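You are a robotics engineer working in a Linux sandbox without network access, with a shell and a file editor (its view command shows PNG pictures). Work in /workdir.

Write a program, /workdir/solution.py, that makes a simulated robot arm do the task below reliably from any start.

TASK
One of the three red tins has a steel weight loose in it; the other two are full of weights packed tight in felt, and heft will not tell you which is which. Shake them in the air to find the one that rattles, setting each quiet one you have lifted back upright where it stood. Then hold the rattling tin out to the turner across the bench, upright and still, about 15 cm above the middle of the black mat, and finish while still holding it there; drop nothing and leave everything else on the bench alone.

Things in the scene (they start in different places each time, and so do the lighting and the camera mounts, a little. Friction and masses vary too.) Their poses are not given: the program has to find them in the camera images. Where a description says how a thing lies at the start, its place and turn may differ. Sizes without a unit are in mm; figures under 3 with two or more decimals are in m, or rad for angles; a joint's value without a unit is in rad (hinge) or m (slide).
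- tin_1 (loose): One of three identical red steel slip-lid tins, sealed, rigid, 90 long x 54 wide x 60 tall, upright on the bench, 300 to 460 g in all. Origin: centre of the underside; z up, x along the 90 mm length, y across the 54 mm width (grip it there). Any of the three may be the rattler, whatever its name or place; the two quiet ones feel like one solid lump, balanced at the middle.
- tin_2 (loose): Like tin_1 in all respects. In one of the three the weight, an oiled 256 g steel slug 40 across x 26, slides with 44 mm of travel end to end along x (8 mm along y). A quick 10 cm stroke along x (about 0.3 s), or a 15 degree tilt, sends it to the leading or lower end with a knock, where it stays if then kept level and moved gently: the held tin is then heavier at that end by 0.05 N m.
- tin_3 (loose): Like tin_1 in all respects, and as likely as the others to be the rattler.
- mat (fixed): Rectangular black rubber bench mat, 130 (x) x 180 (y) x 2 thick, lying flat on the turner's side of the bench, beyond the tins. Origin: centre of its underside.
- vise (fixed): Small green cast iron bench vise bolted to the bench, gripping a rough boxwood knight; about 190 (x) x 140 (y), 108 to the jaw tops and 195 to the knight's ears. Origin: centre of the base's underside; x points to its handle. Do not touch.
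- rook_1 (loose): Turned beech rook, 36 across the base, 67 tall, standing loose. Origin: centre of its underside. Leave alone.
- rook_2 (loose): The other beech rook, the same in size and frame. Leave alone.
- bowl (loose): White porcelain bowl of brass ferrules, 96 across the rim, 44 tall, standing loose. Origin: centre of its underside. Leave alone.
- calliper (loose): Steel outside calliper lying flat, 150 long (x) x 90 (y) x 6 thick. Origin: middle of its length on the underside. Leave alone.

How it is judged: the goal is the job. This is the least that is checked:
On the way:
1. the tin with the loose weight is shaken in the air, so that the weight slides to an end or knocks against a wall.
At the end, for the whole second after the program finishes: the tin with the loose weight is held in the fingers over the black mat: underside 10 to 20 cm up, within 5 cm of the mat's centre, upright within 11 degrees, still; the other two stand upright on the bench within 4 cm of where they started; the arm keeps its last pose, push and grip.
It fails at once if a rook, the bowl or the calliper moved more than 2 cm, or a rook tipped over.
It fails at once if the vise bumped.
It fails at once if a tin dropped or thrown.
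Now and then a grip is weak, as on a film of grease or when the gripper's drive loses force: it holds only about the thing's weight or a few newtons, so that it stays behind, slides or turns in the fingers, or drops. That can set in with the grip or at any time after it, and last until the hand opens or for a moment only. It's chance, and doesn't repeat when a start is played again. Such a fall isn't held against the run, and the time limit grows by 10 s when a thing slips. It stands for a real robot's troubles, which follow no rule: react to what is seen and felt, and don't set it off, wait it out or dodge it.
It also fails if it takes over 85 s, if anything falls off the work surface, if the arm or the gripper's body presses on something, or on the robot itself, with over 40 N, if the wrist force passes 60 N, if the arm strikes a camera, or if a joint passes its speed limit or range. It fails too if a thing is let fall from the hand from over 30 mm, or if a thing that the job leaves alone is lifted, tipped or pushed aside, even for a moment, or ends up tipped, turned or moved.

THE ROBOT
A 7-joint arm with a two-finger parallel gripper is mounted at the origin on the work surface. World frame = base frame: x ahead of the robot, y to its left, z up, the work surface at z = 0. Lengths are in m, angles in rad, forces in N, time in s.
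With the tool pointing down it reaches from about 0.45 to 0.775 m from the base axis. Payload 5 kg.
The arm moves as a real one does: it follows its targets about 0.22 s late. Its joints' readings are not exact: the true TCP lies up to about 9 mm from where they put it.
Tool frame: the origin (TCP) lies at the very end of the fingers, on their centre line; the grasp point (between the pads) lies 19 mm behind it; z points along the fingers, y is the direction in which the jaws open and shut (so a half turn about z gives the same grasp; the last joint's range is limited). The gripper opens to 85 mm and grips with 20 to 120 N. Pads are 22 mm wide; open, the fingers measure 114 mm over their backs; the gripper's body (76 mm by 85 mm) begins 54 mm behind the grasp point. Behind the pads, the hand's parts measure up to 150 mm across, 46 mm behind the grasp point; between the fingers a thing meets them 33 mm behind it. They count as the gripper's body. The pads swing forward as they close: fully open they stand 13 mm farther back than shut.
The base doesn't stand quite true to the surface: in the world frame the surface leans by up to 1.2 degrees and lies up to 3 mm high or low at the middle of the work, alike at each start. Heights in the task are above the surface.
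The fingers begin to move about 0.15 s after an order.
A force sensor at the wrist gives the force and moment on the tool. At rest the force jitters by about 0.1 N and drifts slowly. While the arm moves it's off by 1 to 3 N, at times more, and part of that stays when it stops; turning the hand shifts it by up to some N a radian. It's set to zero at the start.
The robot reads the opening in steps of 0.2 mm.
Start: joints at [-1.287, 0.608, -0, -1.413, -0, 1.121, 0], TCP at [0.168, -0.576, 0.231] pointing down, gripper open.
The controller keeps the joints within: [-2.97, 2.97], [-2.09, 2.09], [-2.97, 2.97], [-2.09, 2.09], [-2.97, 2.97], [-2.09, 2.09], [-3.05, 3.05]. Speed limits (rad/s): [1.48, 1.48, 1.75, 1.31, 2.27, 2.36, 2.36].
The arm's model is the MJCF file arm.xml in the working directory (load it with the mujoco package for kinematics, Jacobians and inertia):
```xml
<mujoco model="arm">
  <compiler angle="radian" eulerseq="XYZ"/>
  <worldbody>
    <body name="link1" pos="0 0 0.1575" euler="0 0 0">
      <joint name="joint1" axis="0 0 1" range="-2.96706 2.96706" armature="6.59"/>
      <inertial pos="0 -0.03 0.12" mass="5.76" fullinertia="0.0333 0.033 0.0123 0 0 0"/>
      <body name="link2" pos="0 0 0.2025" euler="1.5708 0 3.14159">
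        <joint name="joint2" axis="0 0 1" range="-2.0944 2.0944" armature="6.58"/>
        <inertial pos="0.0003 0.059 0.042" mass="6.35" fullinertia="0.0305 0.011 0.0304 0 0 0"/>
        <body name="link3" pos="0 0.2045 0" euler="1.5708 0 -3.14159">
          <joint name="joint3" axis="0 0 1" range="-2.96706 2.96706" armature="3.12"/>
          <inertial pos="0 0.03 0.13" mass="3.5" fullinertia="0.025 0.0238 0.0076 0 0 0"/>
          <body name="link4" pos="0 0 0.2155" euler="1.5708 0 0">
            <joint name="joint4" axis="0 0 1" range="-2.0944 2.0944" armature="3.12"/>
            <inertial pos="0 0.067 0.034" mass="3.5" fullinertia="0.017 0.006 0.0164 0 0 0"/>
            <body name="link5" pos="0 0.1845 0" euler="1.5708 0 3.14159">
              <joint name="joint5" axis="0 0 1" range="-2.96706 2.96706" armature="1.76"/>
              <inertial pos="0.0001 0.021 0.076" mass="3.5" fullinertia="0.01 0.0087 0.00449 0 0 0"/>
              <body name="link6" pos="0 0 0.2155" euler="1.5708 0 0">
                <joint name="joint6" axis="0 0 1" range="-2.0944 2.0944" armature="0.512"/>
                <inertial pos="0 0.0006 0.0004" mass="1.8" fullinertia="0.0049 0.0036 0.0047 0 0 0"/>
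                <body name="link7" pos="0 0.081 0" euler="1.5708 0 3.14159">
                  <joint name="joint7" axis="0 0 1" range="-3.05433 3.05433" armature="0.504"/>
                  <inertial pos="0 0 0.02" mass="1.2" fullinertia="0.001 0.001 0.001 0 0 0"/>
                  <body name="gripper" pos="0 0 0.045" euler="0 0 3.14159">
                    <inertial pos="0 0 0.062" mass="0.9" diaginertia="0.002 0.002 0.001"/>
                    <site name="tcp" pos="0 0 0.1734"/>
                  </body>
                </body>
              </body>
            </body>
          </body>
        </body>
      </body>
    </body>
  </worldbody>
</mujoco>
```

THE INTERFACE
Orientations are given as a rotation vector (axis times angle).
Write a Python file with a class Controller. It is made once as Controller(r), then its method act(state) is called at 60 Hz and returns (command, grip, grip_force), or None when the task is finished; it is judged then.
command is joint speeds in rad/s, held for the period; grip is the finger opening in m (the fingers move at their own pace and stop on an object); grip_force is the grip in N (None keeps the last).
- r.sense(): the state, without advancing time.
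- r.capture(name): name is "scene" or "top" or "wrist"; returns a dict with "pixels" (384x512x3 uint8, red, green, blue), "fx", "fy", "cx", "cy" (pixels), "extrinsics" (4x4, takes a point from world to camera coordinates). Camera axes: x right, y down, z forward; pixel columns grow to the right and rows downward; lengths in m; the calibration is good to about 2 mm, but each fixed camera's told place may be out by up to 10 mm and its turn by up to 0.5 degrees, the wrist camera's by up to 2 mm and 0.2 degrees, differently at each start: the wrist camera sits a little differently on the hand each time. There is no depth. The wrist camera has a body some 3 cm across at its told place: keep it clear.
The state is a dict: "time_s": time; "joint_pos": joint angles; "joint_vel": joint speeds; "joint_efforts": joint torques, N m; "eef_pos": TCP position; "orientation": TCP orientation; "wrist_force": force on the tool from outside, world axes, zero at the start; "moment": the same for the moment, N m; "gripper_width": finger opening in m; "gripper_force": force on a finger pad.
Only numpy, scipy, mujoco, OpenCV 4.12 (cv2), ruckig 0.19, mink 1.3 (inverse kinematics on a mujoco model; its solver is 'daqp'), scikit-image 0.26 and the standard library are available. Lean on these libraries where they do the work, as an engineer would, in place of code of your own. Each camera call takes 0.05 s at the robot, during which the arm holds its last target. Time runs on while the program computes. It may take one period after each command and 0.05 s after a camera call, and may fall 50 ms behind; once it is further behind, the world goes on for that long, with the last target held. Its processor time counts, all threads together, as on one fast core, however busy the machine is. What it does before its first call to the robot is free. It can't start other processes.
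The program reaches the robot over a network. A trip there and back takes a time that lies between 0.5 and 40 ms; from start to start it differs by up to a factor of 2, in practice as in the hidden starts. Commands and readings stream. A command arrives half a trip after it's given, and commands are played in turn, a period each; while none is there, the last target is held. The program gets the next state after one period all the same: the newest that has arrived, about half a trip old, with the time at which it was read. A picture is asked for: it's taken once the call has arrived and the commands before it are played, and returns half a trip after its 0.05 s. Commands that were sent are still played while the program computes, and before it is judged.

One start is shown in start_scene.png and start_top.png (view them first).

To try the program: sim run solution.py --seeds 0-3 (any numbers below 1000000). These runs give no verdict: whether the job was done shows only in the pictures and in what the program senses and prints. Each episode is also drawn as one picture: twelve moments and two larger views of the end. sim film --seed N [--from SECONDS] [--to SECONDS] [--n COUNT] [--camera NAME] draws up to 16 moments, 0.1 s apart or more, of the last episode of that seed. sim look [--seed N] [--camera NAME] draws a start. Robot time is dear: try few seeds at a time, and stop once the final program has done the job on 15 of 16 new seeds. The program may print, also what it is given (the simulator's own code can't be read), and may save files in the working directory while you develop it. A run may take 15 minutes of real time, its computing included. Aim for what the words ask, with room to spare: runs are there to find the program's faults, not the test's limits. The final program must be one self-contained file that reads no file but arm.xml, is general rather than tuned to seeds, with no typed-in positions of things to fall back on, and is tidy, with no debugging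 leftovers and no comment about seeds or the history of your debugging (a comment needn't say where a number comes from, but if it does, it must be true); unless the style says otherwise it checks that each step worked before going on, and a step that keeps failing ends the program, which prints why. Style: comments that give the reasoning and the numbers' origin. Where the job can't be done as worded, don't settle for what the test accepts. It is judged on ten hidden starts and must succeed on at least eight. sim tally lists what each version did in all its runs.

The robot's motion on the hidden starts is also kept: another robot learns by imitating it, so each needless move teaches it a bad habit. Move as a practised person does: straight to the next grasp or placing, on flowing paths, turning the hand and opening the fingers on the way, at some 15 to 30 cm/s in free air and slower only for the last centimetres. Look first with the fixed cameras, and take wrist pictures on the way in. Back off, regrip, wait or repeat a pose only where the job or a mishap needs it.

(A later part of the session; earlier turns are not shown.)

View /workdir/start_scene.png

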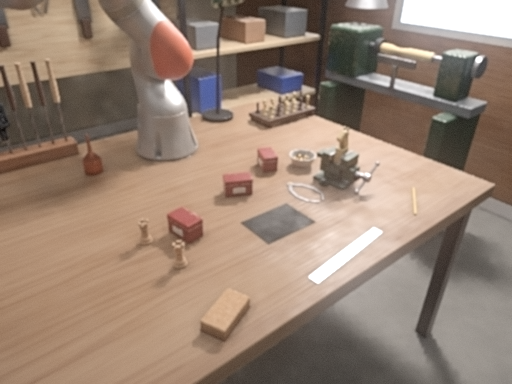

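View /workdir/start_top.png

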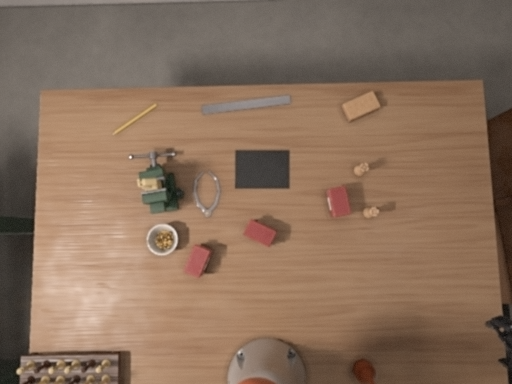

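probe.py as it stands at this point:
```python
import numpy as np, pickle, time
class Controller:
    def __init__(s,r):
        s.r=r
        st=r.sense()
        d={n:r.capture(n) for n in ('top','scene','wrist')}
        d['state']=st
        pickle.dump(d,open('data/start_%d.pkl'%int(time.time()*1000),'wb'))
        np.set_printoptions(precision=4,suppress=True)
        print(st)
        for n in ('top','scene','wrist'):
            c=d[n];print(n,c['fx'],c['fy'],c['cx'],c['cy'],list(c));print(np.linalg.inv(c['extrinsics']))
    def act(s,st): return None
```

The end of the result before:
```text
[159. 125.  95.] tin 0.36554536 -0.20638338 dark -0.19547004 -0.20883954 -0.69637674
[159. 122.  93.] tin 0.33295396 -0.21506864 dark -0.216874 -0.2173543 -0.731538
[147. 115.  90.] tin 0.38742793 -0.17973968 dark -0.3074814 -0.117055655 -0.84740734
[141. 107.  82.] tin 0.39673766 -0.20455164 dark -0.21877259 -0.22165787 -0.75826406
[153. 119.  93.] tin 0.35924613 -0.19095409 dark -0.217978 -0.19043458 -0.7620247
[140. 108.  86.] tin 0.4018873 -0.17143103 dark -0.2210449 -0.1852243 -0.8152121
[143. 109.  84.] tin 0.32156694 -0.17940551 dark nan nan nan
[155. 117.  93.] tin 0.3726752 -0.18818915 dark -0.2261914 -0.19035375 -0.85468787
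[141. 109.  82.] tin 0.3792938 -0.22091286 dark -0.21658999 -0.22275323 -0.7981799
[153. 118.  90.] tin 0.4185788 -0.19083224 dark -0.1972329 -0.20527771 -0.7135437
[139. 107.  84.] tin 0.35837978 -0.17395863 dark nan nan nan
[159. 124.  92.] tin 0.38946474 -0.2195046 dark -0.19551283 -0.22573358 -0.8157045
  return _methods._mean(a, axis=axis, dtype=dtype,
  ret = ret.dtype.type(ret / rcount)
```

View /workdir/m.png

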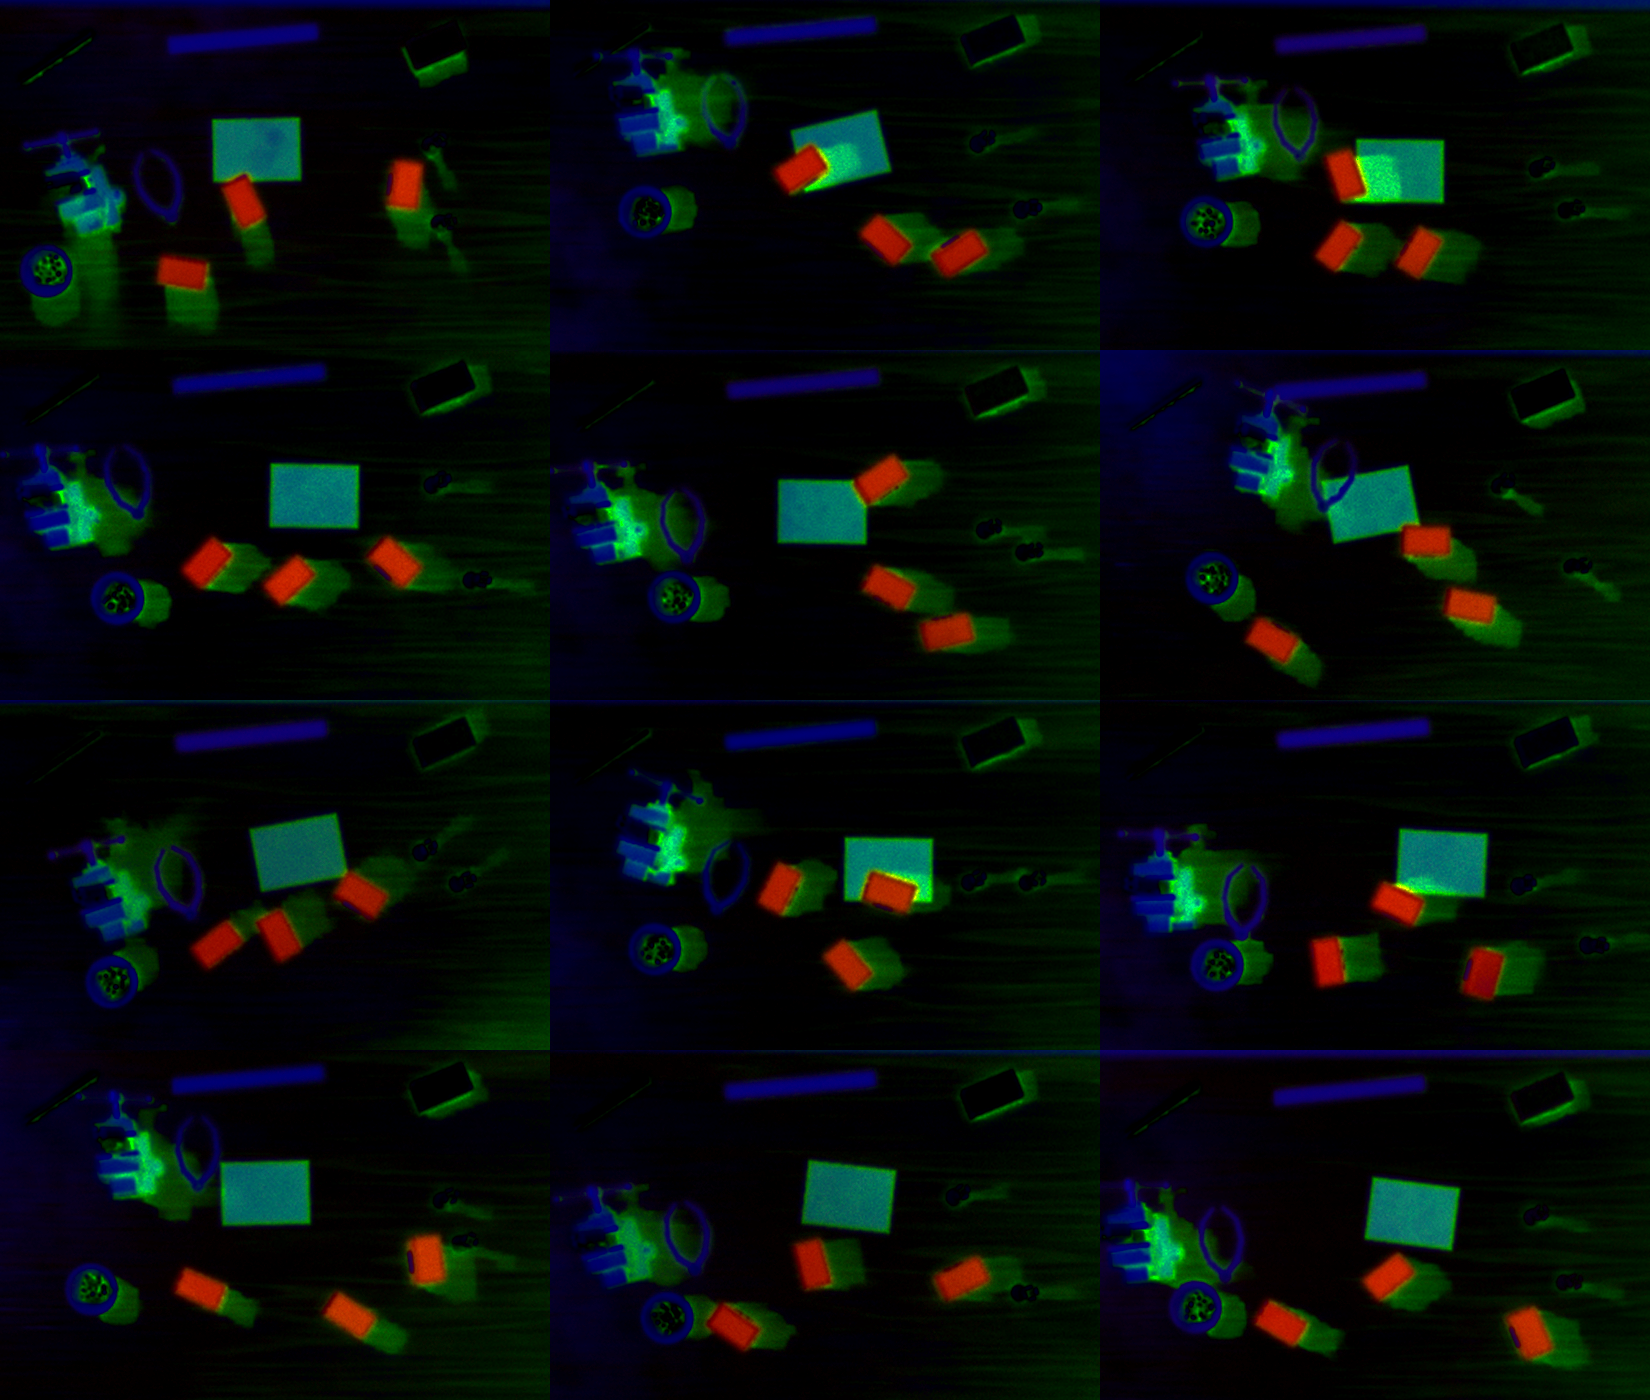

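```bash
cd /workdir; cat > core.py <<'E'
import cv2
import mink
import mujoco
import numpy as np
from scipy.optimize import least_squares
from scipy.spatial.transform import Rotation

cv2.setNumThreads(1)
DT = 1 / 60
TIN = np.array([0.090, 0.054, 0.060])
CORNERS = np.array([[x, y, z] for x in (-.5, .5) for y in (-.5, .5) for z in (-.5, .5)])
JOINT_RANGE = np.array([2.97, 2.09, 2.97, 2.09, 2.97, 2.09, 3.05])
JOINT_SPEED = np.array([1.48, 1.48, 1.75, 1.31, 2.27, 2.36, 2.36])

def project(view, points):
    p = points @ view["extrinsics"][:3, :3].T + view["extrinsics"][:3, 3]
    return p[..., :2] / p[..., 2:] * (view["fx"], view["fy"]) + (view["cx"], view["cy"])

def back_project(view, pixels, height):
    pose = np.linalg.inv(view["extrinsics"])
    xy = (np.asarray(pixels, float) - (view["cx"], view["cy"])) / (view["fx"], view["fy"])
    rays = np.c_[xy, np.ones(len(xy))] @ pose[:3, :3].T
    return (pose[:3, 3] + rays * (height - pose[2, 3]) / rays[:, 2:])[:, :2]

def rectangle(points):
    centre, (a, b), angle = cv2.minAreaRect(np.float32(points * 1000))
    return np.array(centre) / 1000, np.array([max(a, b), min(a, b)]) / 1000, np.radians(angle + 90 * (b > a))

def outlines(mask, min_area):
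    found, _ = cv2.findContours(mask.astype(np.uint8), cv2.RETR_EXTERNAL, cv2.CHAIN_APPROX_NONE)
    return [c[:, 0] for c in found if cv2.contourArea(c) >= min_area]

def redness(pixels):
    r, g, b = cv2.split(cv2.GaussianBlur(pixels, (3, 3), 0).astype(np.float32))
    return (r - 2 * g + b) / (r + g + b + 60)

def find_tins(view):
    tins = []
    for o in outlines(redness(view["pixels"]) > 0.09, 150):
        c, size, yaw = rectangle(back_project(view, o, 0.055))
        if 0.3 < np.hypot(*c) < 0.85 and c[0] > 0.2:
            tins.append((c, size, yaw))
    return tins

def hand_rotation(yaw):
    return Rotation.from_euler("ZX", [yaw, np.pi]).as_matrix()

class Arm:
    def __init__(self, state):
        self.model = mujoco.MjModel.from_xml_path("arm.xml")
        self.model.jnt_range[:] = np.c_[-JOINT_RANGE + 0.03, JOINT_RANGE - 0.03]
        self.config = mink.Configuration(self.model, np.array(state["joint_pos"]))
        self.task = mink.FrameTask("tcp", "site", position_cost=10.0, orientation_cost=0.5)
        self.posture = mink.PostureTask(self.model, cost=[0, 0, 0.01, 0, 0, 0, 0])
        self.posture.set_target(np.zeros(7))
        self.limits = [mink.ConfigurationLimit(self.model, gain=0.3),
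            mink.VelocityLimit(self.model, {f"joint{i + 1}": 0.92 * v for i, v in enumerate(JOINT_SPEED)})]
        x_axis = Rotation.from_rotvec(state["orientation"]).as_matrix()[:, 0]
        self.goal = np.r_[state["eef_pos"], np.arctan2(x_axis[1], x_axis[0])]
        self.pose = self.goal.copy()
        self.moves = []
        self.time = 0
    def move(self, delta, duration, ramp=0.4, delay=0):
        delta = np.asarray(delta, float)
        self.goal = self.goal + delta
        self.moves.append((delta, self.time + delay, duration, min(ramp, duration / 2)))
    def step(self):
        self.time += DT
        self.moves = [m for m in self.moves if self.time < m[1] + m[2]]
        self.pose = self.goal - sum(d * (1 - progress(self.time - t0, T, ramp)) for d, t0, T, ramp in self.moves)
        self.task.set_target(mink.SE3.from_rotation_and_translation(mink.SO3.from_matrix(hand_rotation(self.pose[3])), self.pose[:3]))
        v = mink.solve_ik(self.config, [self.task, self.posture], DT, "daqp", damping=1e-4, limits=self.limits)
        self.config.integrate_inplace(v, DT)
        return v

def progress(t, duration, ramp):
    def run_up(t):
        if t <= 0: return 0.0
        if t >= ramp: return t - ramp / 2
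        return (t - ramp / np.pi * np.sin(np.pi * t / ramp)) / 2
    return (run_up(t) - run_up(t - duration + ramp)) / (duration - ramp)
E
cat core.py > probe.py; cat >> probe.py <<'E'
import pickle,time
class Controller:
    def __init__(s,r):
        s.r=r; s.st=r.sense(); s.arm=Arm(s.st); s.grip=0.074; s.g=s.run(); s.log=[]; s.pics=[]; s.marks=[]
    def act(s,st):
        s.st=st
        t=time.process_time()
        try: next(s.g)
        except StopIteration:
            pickle.dump((s.log,s.pics,s.marks),open('data/probe.pkl','wb')); return None
        v=s.arm.step(); s.log.append(dict(st,q=s.arm.config.q.copy(),pose=s.arm.pose.copy(),cpu=time.process_time()-t))
        return v,s.grip,70
    def wait(s,T):
        for _ in range(round(T/DT)): yield
    def cap(s,n='wrist'):
        v=s.r.capture(n); s.pics.append((n,v,s.st,s.r.sense())); return v
    def mark(s,m): s.marks.append((m,s.st['time_s']))
    def run(s):
        a=s.arm
        tins=find_tins(s.cap('top')); print(tins)
        c,size,yaw=min(tins,key=lambda t:np.arctan2(t[0][1],t[0][0]))
        az=np.arctan2(c[1],c[0]); yaw=az+(yaw-az+np.pi/2)%np.pi-np.pi/2
        a.move(np.r_[c,0.15,yaw]-a.goal,2.6)
        yield from s.wait(2.3); s.cap()
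        yield from s.wait(0.3); s.cap()
        yield from s.wait(0.8); v=s.cap()
        o=min(outlines(redness(v['pixels'])>0.09,1000),key=lambda o:np.linalg.norm(back_project(v,o,0.06).mean(0)-c))
        c,size,y2=rectangle(back_project(v,o,0.06)); print(c,size,y2)
        yaw+=(y2-yaw+np.pi/2)%np.pi-np.pi/2
        a.move(np.r_[c,0.10,yaw]-a.goal,0.6); yield from s.wait(1.2); s.cap()
        a.move([0,0,-0.075,0],0.9); yield from s.wait(1.4); s.cap()
        s.mark('close'); s.grip=0; yield from s.wait(1); s.cap()
        s.mark('lift'); a.move([0,0,0.1,0],0.9); yield from s.wait(0.9)
        turn=(az+np.pi/2-yaw+np.pi/2)%np.pi-np.pi/2
        a.move([0,0,0,turn],1.3); yield from s.wait(2); s.cap()
        d=0.1*np.array([np.sin(az),-np.cos(az),0,0])
        for T in (0.3,0.4):
          for sg in (1,-1):
            s.mark('stroke'); a.move(sg*d,T,0.1); yield from s.wait(1.3)
        s.cap()
        a.move([0,0,0,-turn],1.3); yield from s.wait(1.3)
        s.mark('down');a.move([0,0,-0.09,0],0.9); yield from s.wait(0.7)
        a.move([0,0,-0.011,0],0.8,0.1); yield from s.wait(1.5)
        s.mark('open'); s.grip=0.074; yield from s.wait(0.8)
        a.move([0,0,0.1,0],0.9); yield from s.wait(1.3); s.cap(); s.cap('top'); s.cap('scene')
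E
sim run probe.py --seeds 0
```

```text
seed 0: stopped at 18.64 s: the force at the wrist passed 60 N (18.64 s)
  peaks (forces smoothed over 0.04 s; joint_speed as a share of its limit): {'wrist_N': 60.7, 'joint_speed': 0.51}
  printed:
    [(array([ 0.44379807, -0.25698328]), array([0.10028769, 0.06050022]), np.float64(2.1027910839143202)), (array([ 0.47084961, -0.11779461]), array([0.09373695, 0.05904541]), np.float64(0.835691760846513)), (array([0.60369757, 0.04325329]), array([0.09959335, 0.06883434]), np.float64(2.1511667060358235))]
    [ 0.44477576 -0.26651962] [0.09062954 0.05540394] 2.1286109300253426
seed 0 drawn, picture: /workdir/pics/film_13_0.png
1 run
```

View /workdir/pics/film_13_0.png

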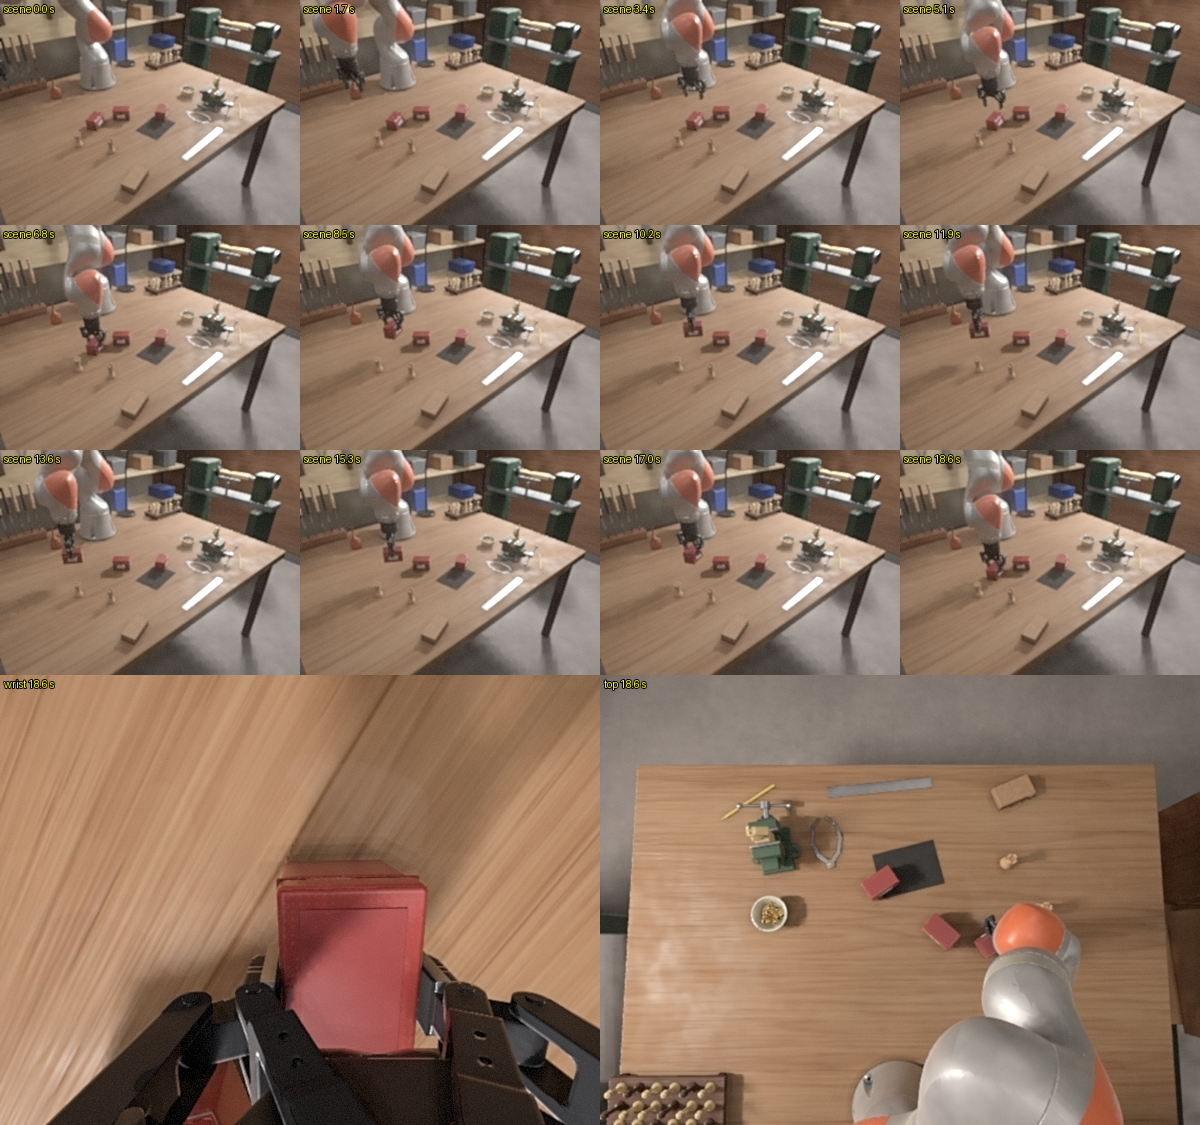

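```bash
cd /workdir; python - <<'E'
s=open('probe.py').read()
s=s.replace("""        a.move([0,0,-0.011,0],0.8,0.1); yield from s.wait(1.5)
""","""        yield from s.wait(0.6)
        pickle.dump((s.log,s.pics,s.marks),open('data/probe.pkl','wb'))
        yield from s.wait(0.2)
        f0=s.st['wrist_force'][2]
        a.move([0,0,-0.014,0],2.9,0.1)
        while s.st['wrist_force'][2]<f0+2.5 and a.moves: yield
        s.mark('touch'); a.moves=[]; a.goal=a.pose.copy(); a.move([0,0,s.st['eef_pos'][2]-a.goal[2],0],0.05); yield from s.wait(0.7)
""")
open('probe.py','w').write(s)
E
sim run probe.py --seeds 0
cat > plot.py <<'E'
import cv2,numpy as np
def plot(rows,t,fn,marks=(),W=1700,H=170):
    img=np.full((H*len(rows),W,3),255,'u1');cols=[(0,0,220),(0,150,0),(220,0,0),(0,0,0),(200,0,200),(0,160,200),(150,150,0)]
    X=lambda tt:(60+(np.asarray(tt)-t[0])/(t[-1]-t[0])*(W-70))
    for k,(n,y) in enumerate(rows):
        y=np.asarray(y).reshape(len(t),-1);lo,hi=y.min(),y.max()+1e-9
        for tt in np.arange(np.ceil(t[0]),t[-1],1 if t[-1]-t[0]>4 else .25):
            cv2.line(img,(int(X(tt)),k*H),(int(X(tt)),k*H+H),(225,225,225));cv2.putText(img,'%g'%tt,(int(X(tt)),k*H+H-2),0,.35,(90,90,90))
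        for v in np.linspace(lo,hi,5):
            yy=int(k*H+H-12-(v-lo)/(hi-lo)*(H-24));cv2.line(img,(60,yy),(W,yy),(235,235,235));cv2.putText(img,'%.3f'%v,(0,yy+4),0,.38,(0,0,0))
        for j in range(y.shape[1]):
            cv2.polylines(img,[np.c_[X(t),k*H+H-12-(y[:,j]-lo)/(hi-lo)*(H-24)].astype('i4')],False,cols[j%7],1,cv2.LINE_AA)
        cv2.putText(img,n,(70,k*H+14),0,.5,(0,0,0))
    for m,tt in marks:
        if t[0]<=tt<=t[-1]: cv2.putText(img,m,(int(X(tt)),30),0,.4,(0,0,200))
    cv2.imwrite(fn,img)
E
cat > a.py <<'E'
import pickle,numpy as np,cv2
from plot import plot
log,pics,marks=pickle.load(open('data/probe.pkl','rb'))
G=lambda k:np.array([l[k] for l in log])
t=G('time_s');print(marks, np.percentile(G('cpu'),[50,90,99,100]))
plot([('z',np.c_[G('pose')[:,2],G('eef_pos')[:,2]]),('err',G('pose')[:,:3]-G('eef_pos')),('qerr',G('q')-G('joint_pos')),('qv',G('joint_vel')),('F',G('wrist_force')),('M',G('moment')),('w',G('gripper_width')),('gf',G('gripper_force'))],t,'m.png',marks)
im=[p[1]['pixels'][...,::-1] for p in pics][1:]
while len(im)%3: im.append(0*im[0])
cv2.imwrite('m2.png',np.vstack([np.hstack(im[i:i+3]) for i in range(0,len(im),3)]))
for p in pics: print(p[0],p[2]['time_s'],p[3]['time_s'],p[2]['eef_pos'],p[3]['eef_pos'])
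E
python a.py
```

View /workdir/m.png

View /workdir/m2.png

```text
seed 0: ran (24.98 s, 0.24 s of it while the program computed)
  peaks (forces smoothed over 0.04 s; joint_speed as a share of its limit): {'wrist_N': 23.0, 'joint_speed': 0.51}
  printed:
    [(array([ 0.44379807, -0.25698328]), array([0.10028769, 0.06050022]), np.float64(2.1027910839143202)), (array([ 0.47084961, -0.11779461]), array([0.09373695, 0.05904541]), np.float64(0.835691760846513)), (array([0.60369757, 0.04325329]), array([0.09959335, 0.06883434]), np.float64(2.1511667060358235))]
    [ 0.44477576 -0.26651962] [0.09062954 0.05540394] 2.1286109300253426
seed 0 drawn, picture: /workdir/pics/film_14_0.png
1 run
[('close', 6.25), ('lift', 7.3), ('stroke', 10.2583), ('stroke', 11.6083), ('stroke', 12.9083), ('stroke', 14.2083), ('down', 16.8583), ('touch', 20.65), ('open', 21.35)] [0.         0.00111444 0.00241116 0.6182817 ]
top 0.0 0.05 [ 0.16800663 -0.57599787  0.23132658] [ 0.16801673 -0.57598384  0.23132109]
wrist 2.35 2.4 [ 0.40553354 -0.30210754  0.16142424] [ 0.41173887 -0.29491422  0.15958269]
wrist 2.7 2.75 [ 0.43710209 -0.2649974   0.15202999] [ 0.43931234 -0.26235538  0.15136183]
wrist 3.55 3.6 [ 0.44377606 -0.25698835  0.14999573] [ 0.4437923  -0.25699369  0.1500112 ]
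wrist 4.8 4.85 [ 0.4447525  -0.26650659  0.10004653] [ 0.44475602 -0.26651415  0.10003234]
wrist 6.25 6.3 [ 0.44475789 -0.26651431  0.02509725] [ 0.44476262 -0.26652455  0.02506298]
wrist 7.3 7.3583 [ 0.44473184 -0.26657591  0.02536878] [ 0.44473655 -0.26660456  0.0253776 ]
wrist 10.2583 10.3083 [ 0.44465414 -0.26647579  0.12488789] [ 0.44466285 -0.26645368  0.12488238]
wrist 15.5083 15.5583 [ 0.44464604 -0.26648665  0.1248739 ] [ 0.44465155 -0.26647803  0.12488078]
wrist 23.45 23.5 [ 0.4447912  -0.26654516  0.125198  ] [ 0.44478623 -0.26652567  0.12532477]
top 23.45 23.55 [ 0.4447912  -0.26654516  0.125198  ] [ 0.44475878 -0.26654244  0.12539834]
scene 23.45 23.6 [ 0.4447912  -0.26654516  0.125198  ] [ 0.44476749 -0.26652195  0.12545173]
```

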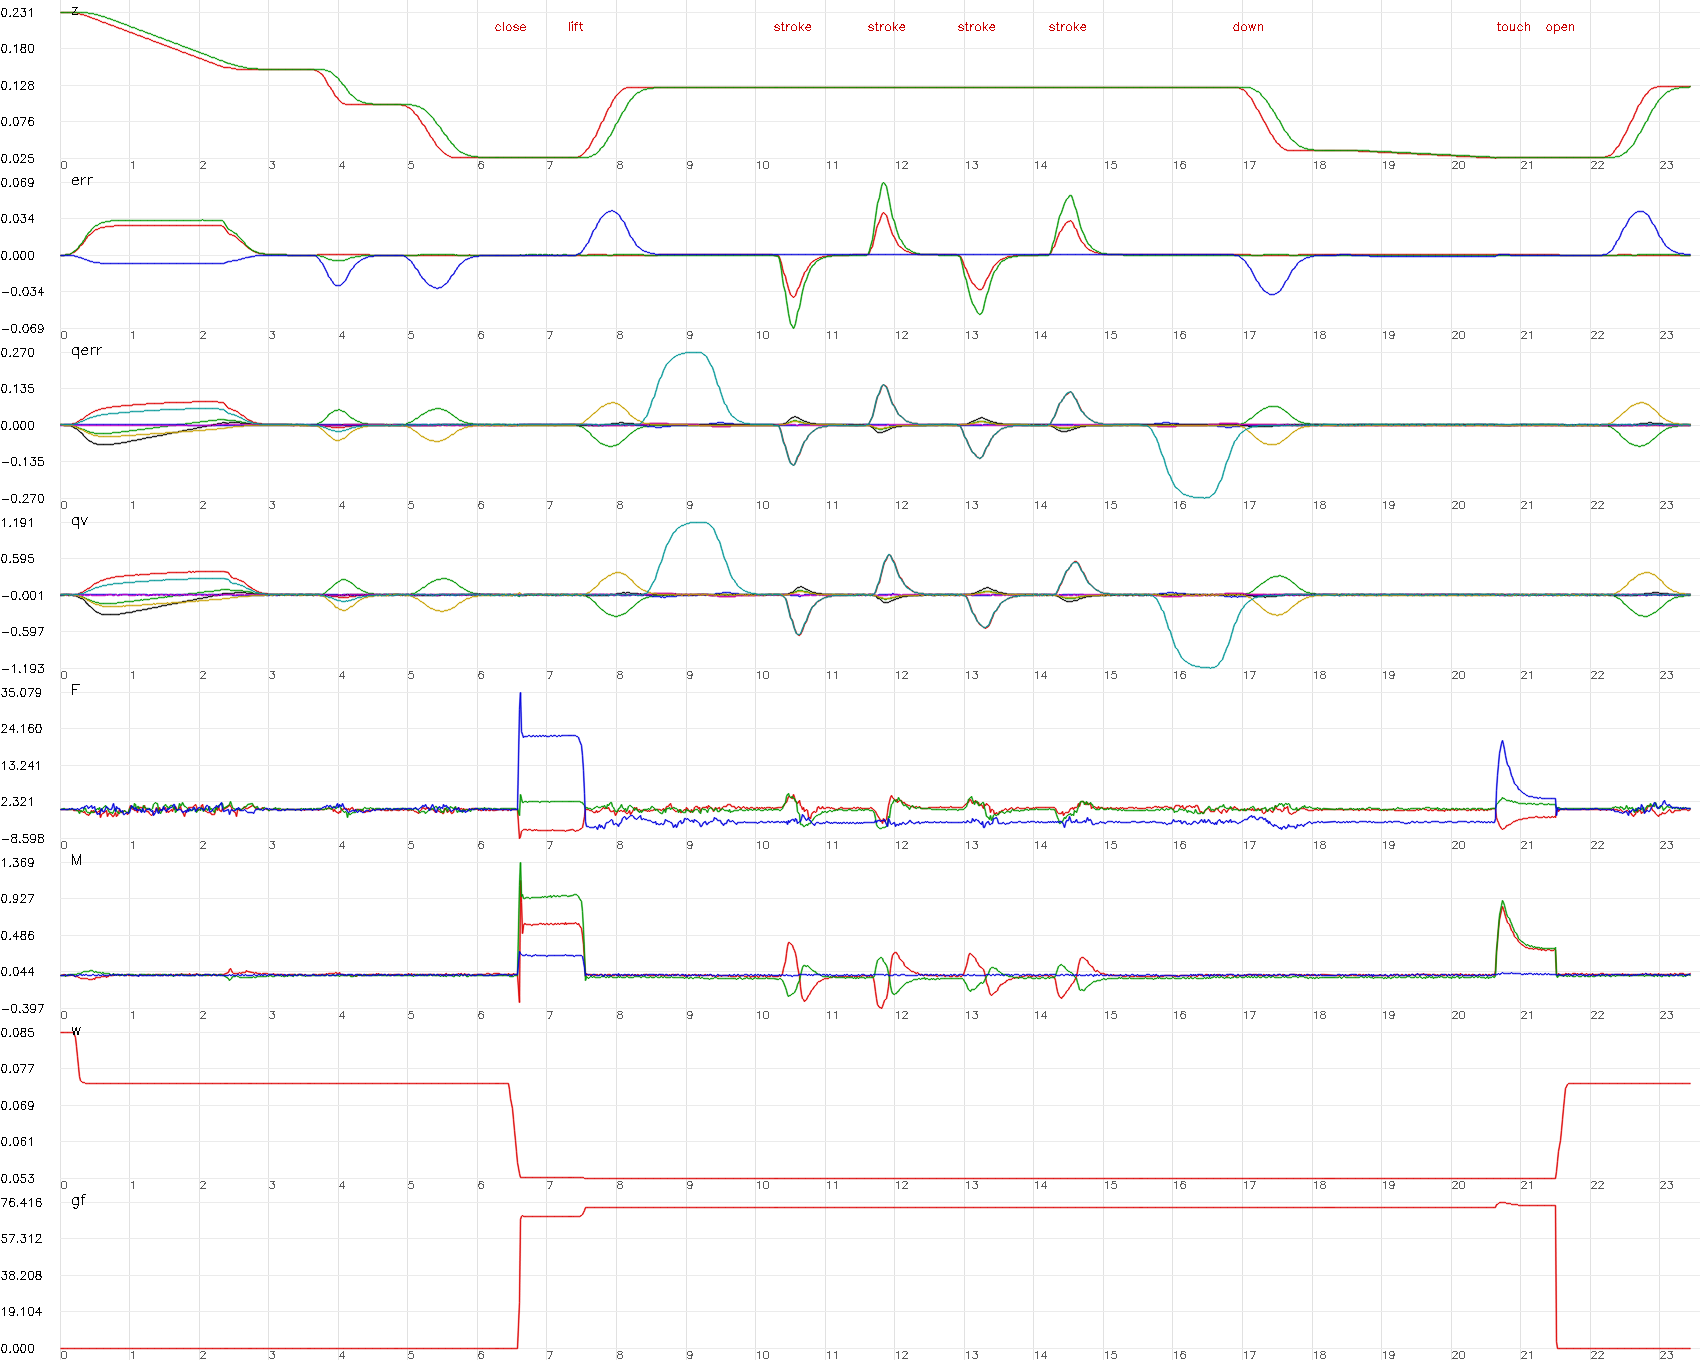

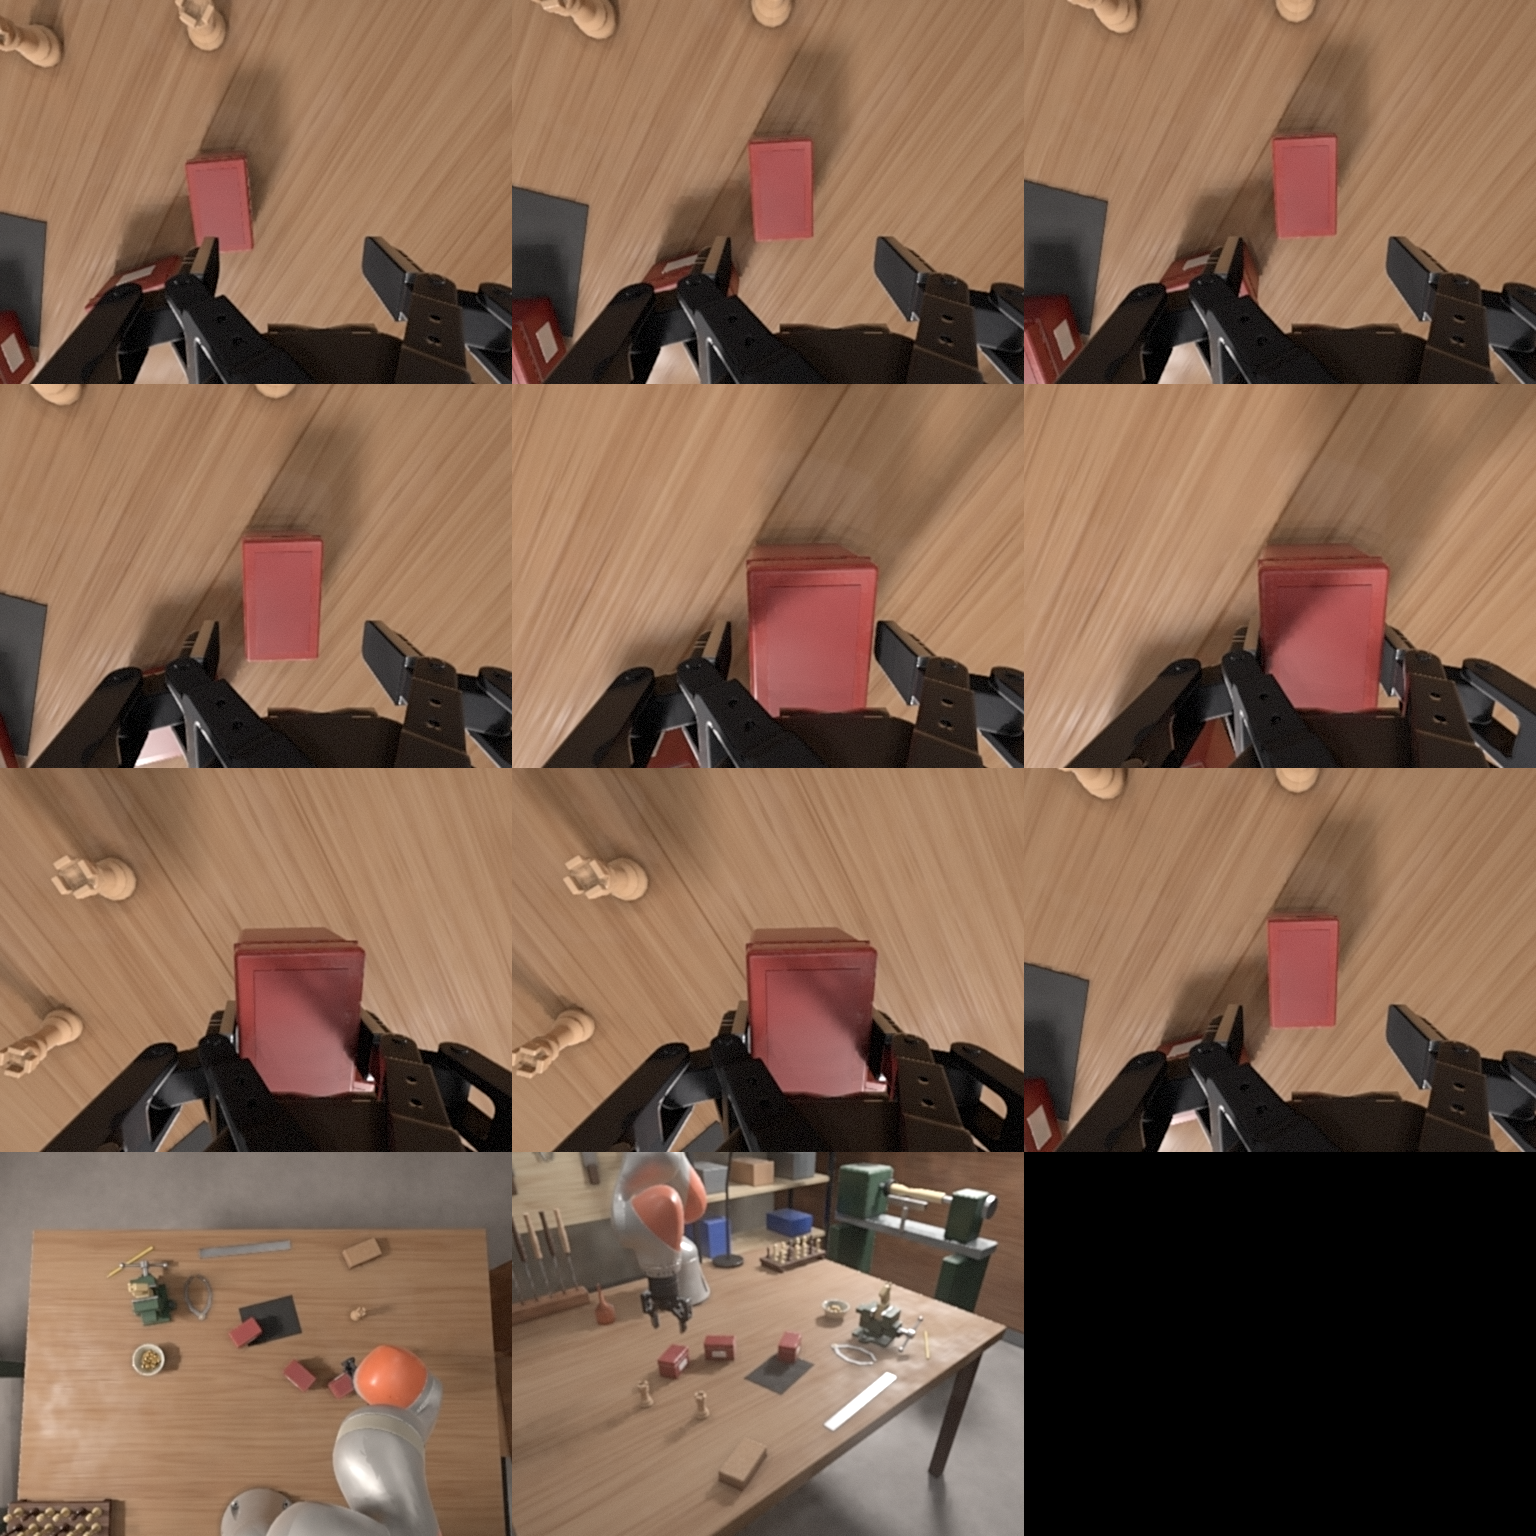

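```bash
cd /workdir; cat > a2.py <<'E'
import pickle,numpy as np,cv2
from plot import plot
from scipy.optimize import least_squares
from scipy import signal
from scipy.spatial.transform import Rotation as R
np.set_printoptions(precision=4,suppress=True,linewidth=150)
log,pics,marks=pickle.load(open('data/probe.pkl','rb'))
G=lambda k:np.array([l[k] for l in log])
t=G('time_s');s=(t>11.2)&(t<15.4)
q=G('q')[s,0];y=G('joint_pos')[s,0];tt=t[s];print(np.unique(np.round(np.diff(tt),4)))
tf=np.arange(0,tt[-1]-tt[0],0.002)
def sim(p):
    u=np.interp(tf-p[0],tt-tt[0],q-q[0]);return np.interp(tt-tt[0],tf,signal.lsim(([1],[p[2],p[1],1]),u,tf)[1])+q[0]
r=least_squares(lambda p:sim(p)-y,[0.03,0.18,0.006],x_scale=[.01,.01,.001]);print(r.x,np.abs(r.fun).max(),np.roots([1,-r.x[1],r.x[2]]))
s=(t>9.8)&(t<15.5)
Rm=R.from_rotvec(G('orientation')[s]).inv()
F=Rm.apply(G('wrist_force')[s]);M=Rm.apply(G('moment')[s])
v=Rm.apply(np.gradient(G('eef_pos')[s],t[s],axis=0))
plot([('v',v),('a',np.gradient(v[:,0],t[s])),('F',F),('M',M),('My',np.clip(M[:,1],-.06,.06))],t[s],'m.png',marks,H=230)
for p in pics[1:5]:
    st=p[3];T=np.eye(4);T[:3,:3]=R.from_rotvec(st['orientation']).as_matrix();T[:3,3]=st['eef_pos']
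    print((np.linalg.inv(T)@np.linalg.inv(p[1]['extrinsics']))[:3,3])
from core import *
for p in pics[1:5]+pics[9:10]:
    v=p[1]
    for o in outlines(redness(v['pixels'])>0.09,3000): print(rectangle(back_project(v,o,0.06)))
im=[np.clip(redness(p[1]['pixels'])*1000+50,0,255).astype('u1') for p in pics[1:10]]
cv2.imwrite('m2.png',np.vstack([np.hstack(im[i:i+3]) for i in range(0,len(im),3)]))
E
python a2.py
```

View /workdir/m.png

View /workdir/m2.png

```text
[0.0166 0.0167]
[0.0609 0.1643 0.0061] 0.0007164994589905493 [0.108  0.0563]
[ 0.0709 -0.0089 -0.1433]
[ 0.0687 -0.0148 -0.1421]
[ 0.0674 -0.0182 -0.1414]
[ 0.0674 -0.0182 -0.1415]
(array([ 0.4443, -0.2699]), array([0.093 , 0.0559]), np.float64(2.142403641047945))
(array([ 0.5731, -0.0091]), array([0.1155, 0.0523]), np.float64(1.8630590483817309))
(array([ 0.4444, -0.2673]), array([0.0917, 0.0551]), np.float64(2.1282346586528282))
(array([ 0.576 , -0.0056]), array([0.1184, 0.0563]), np.float64(1.8690652090091593))
(array([ 0.4448, -0.2665]), array([0.0906, 0.0554]), np.float64(2.1286109300253426))
(array([ 0.4457, -0.268 ]), array([0.0917, 0.0544]), np.float64(2.1408480886552295))
(array([ 0.4456, -0.2677]), array([0.0913, 0.0551]), np.float64(2.135030546412006))
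```

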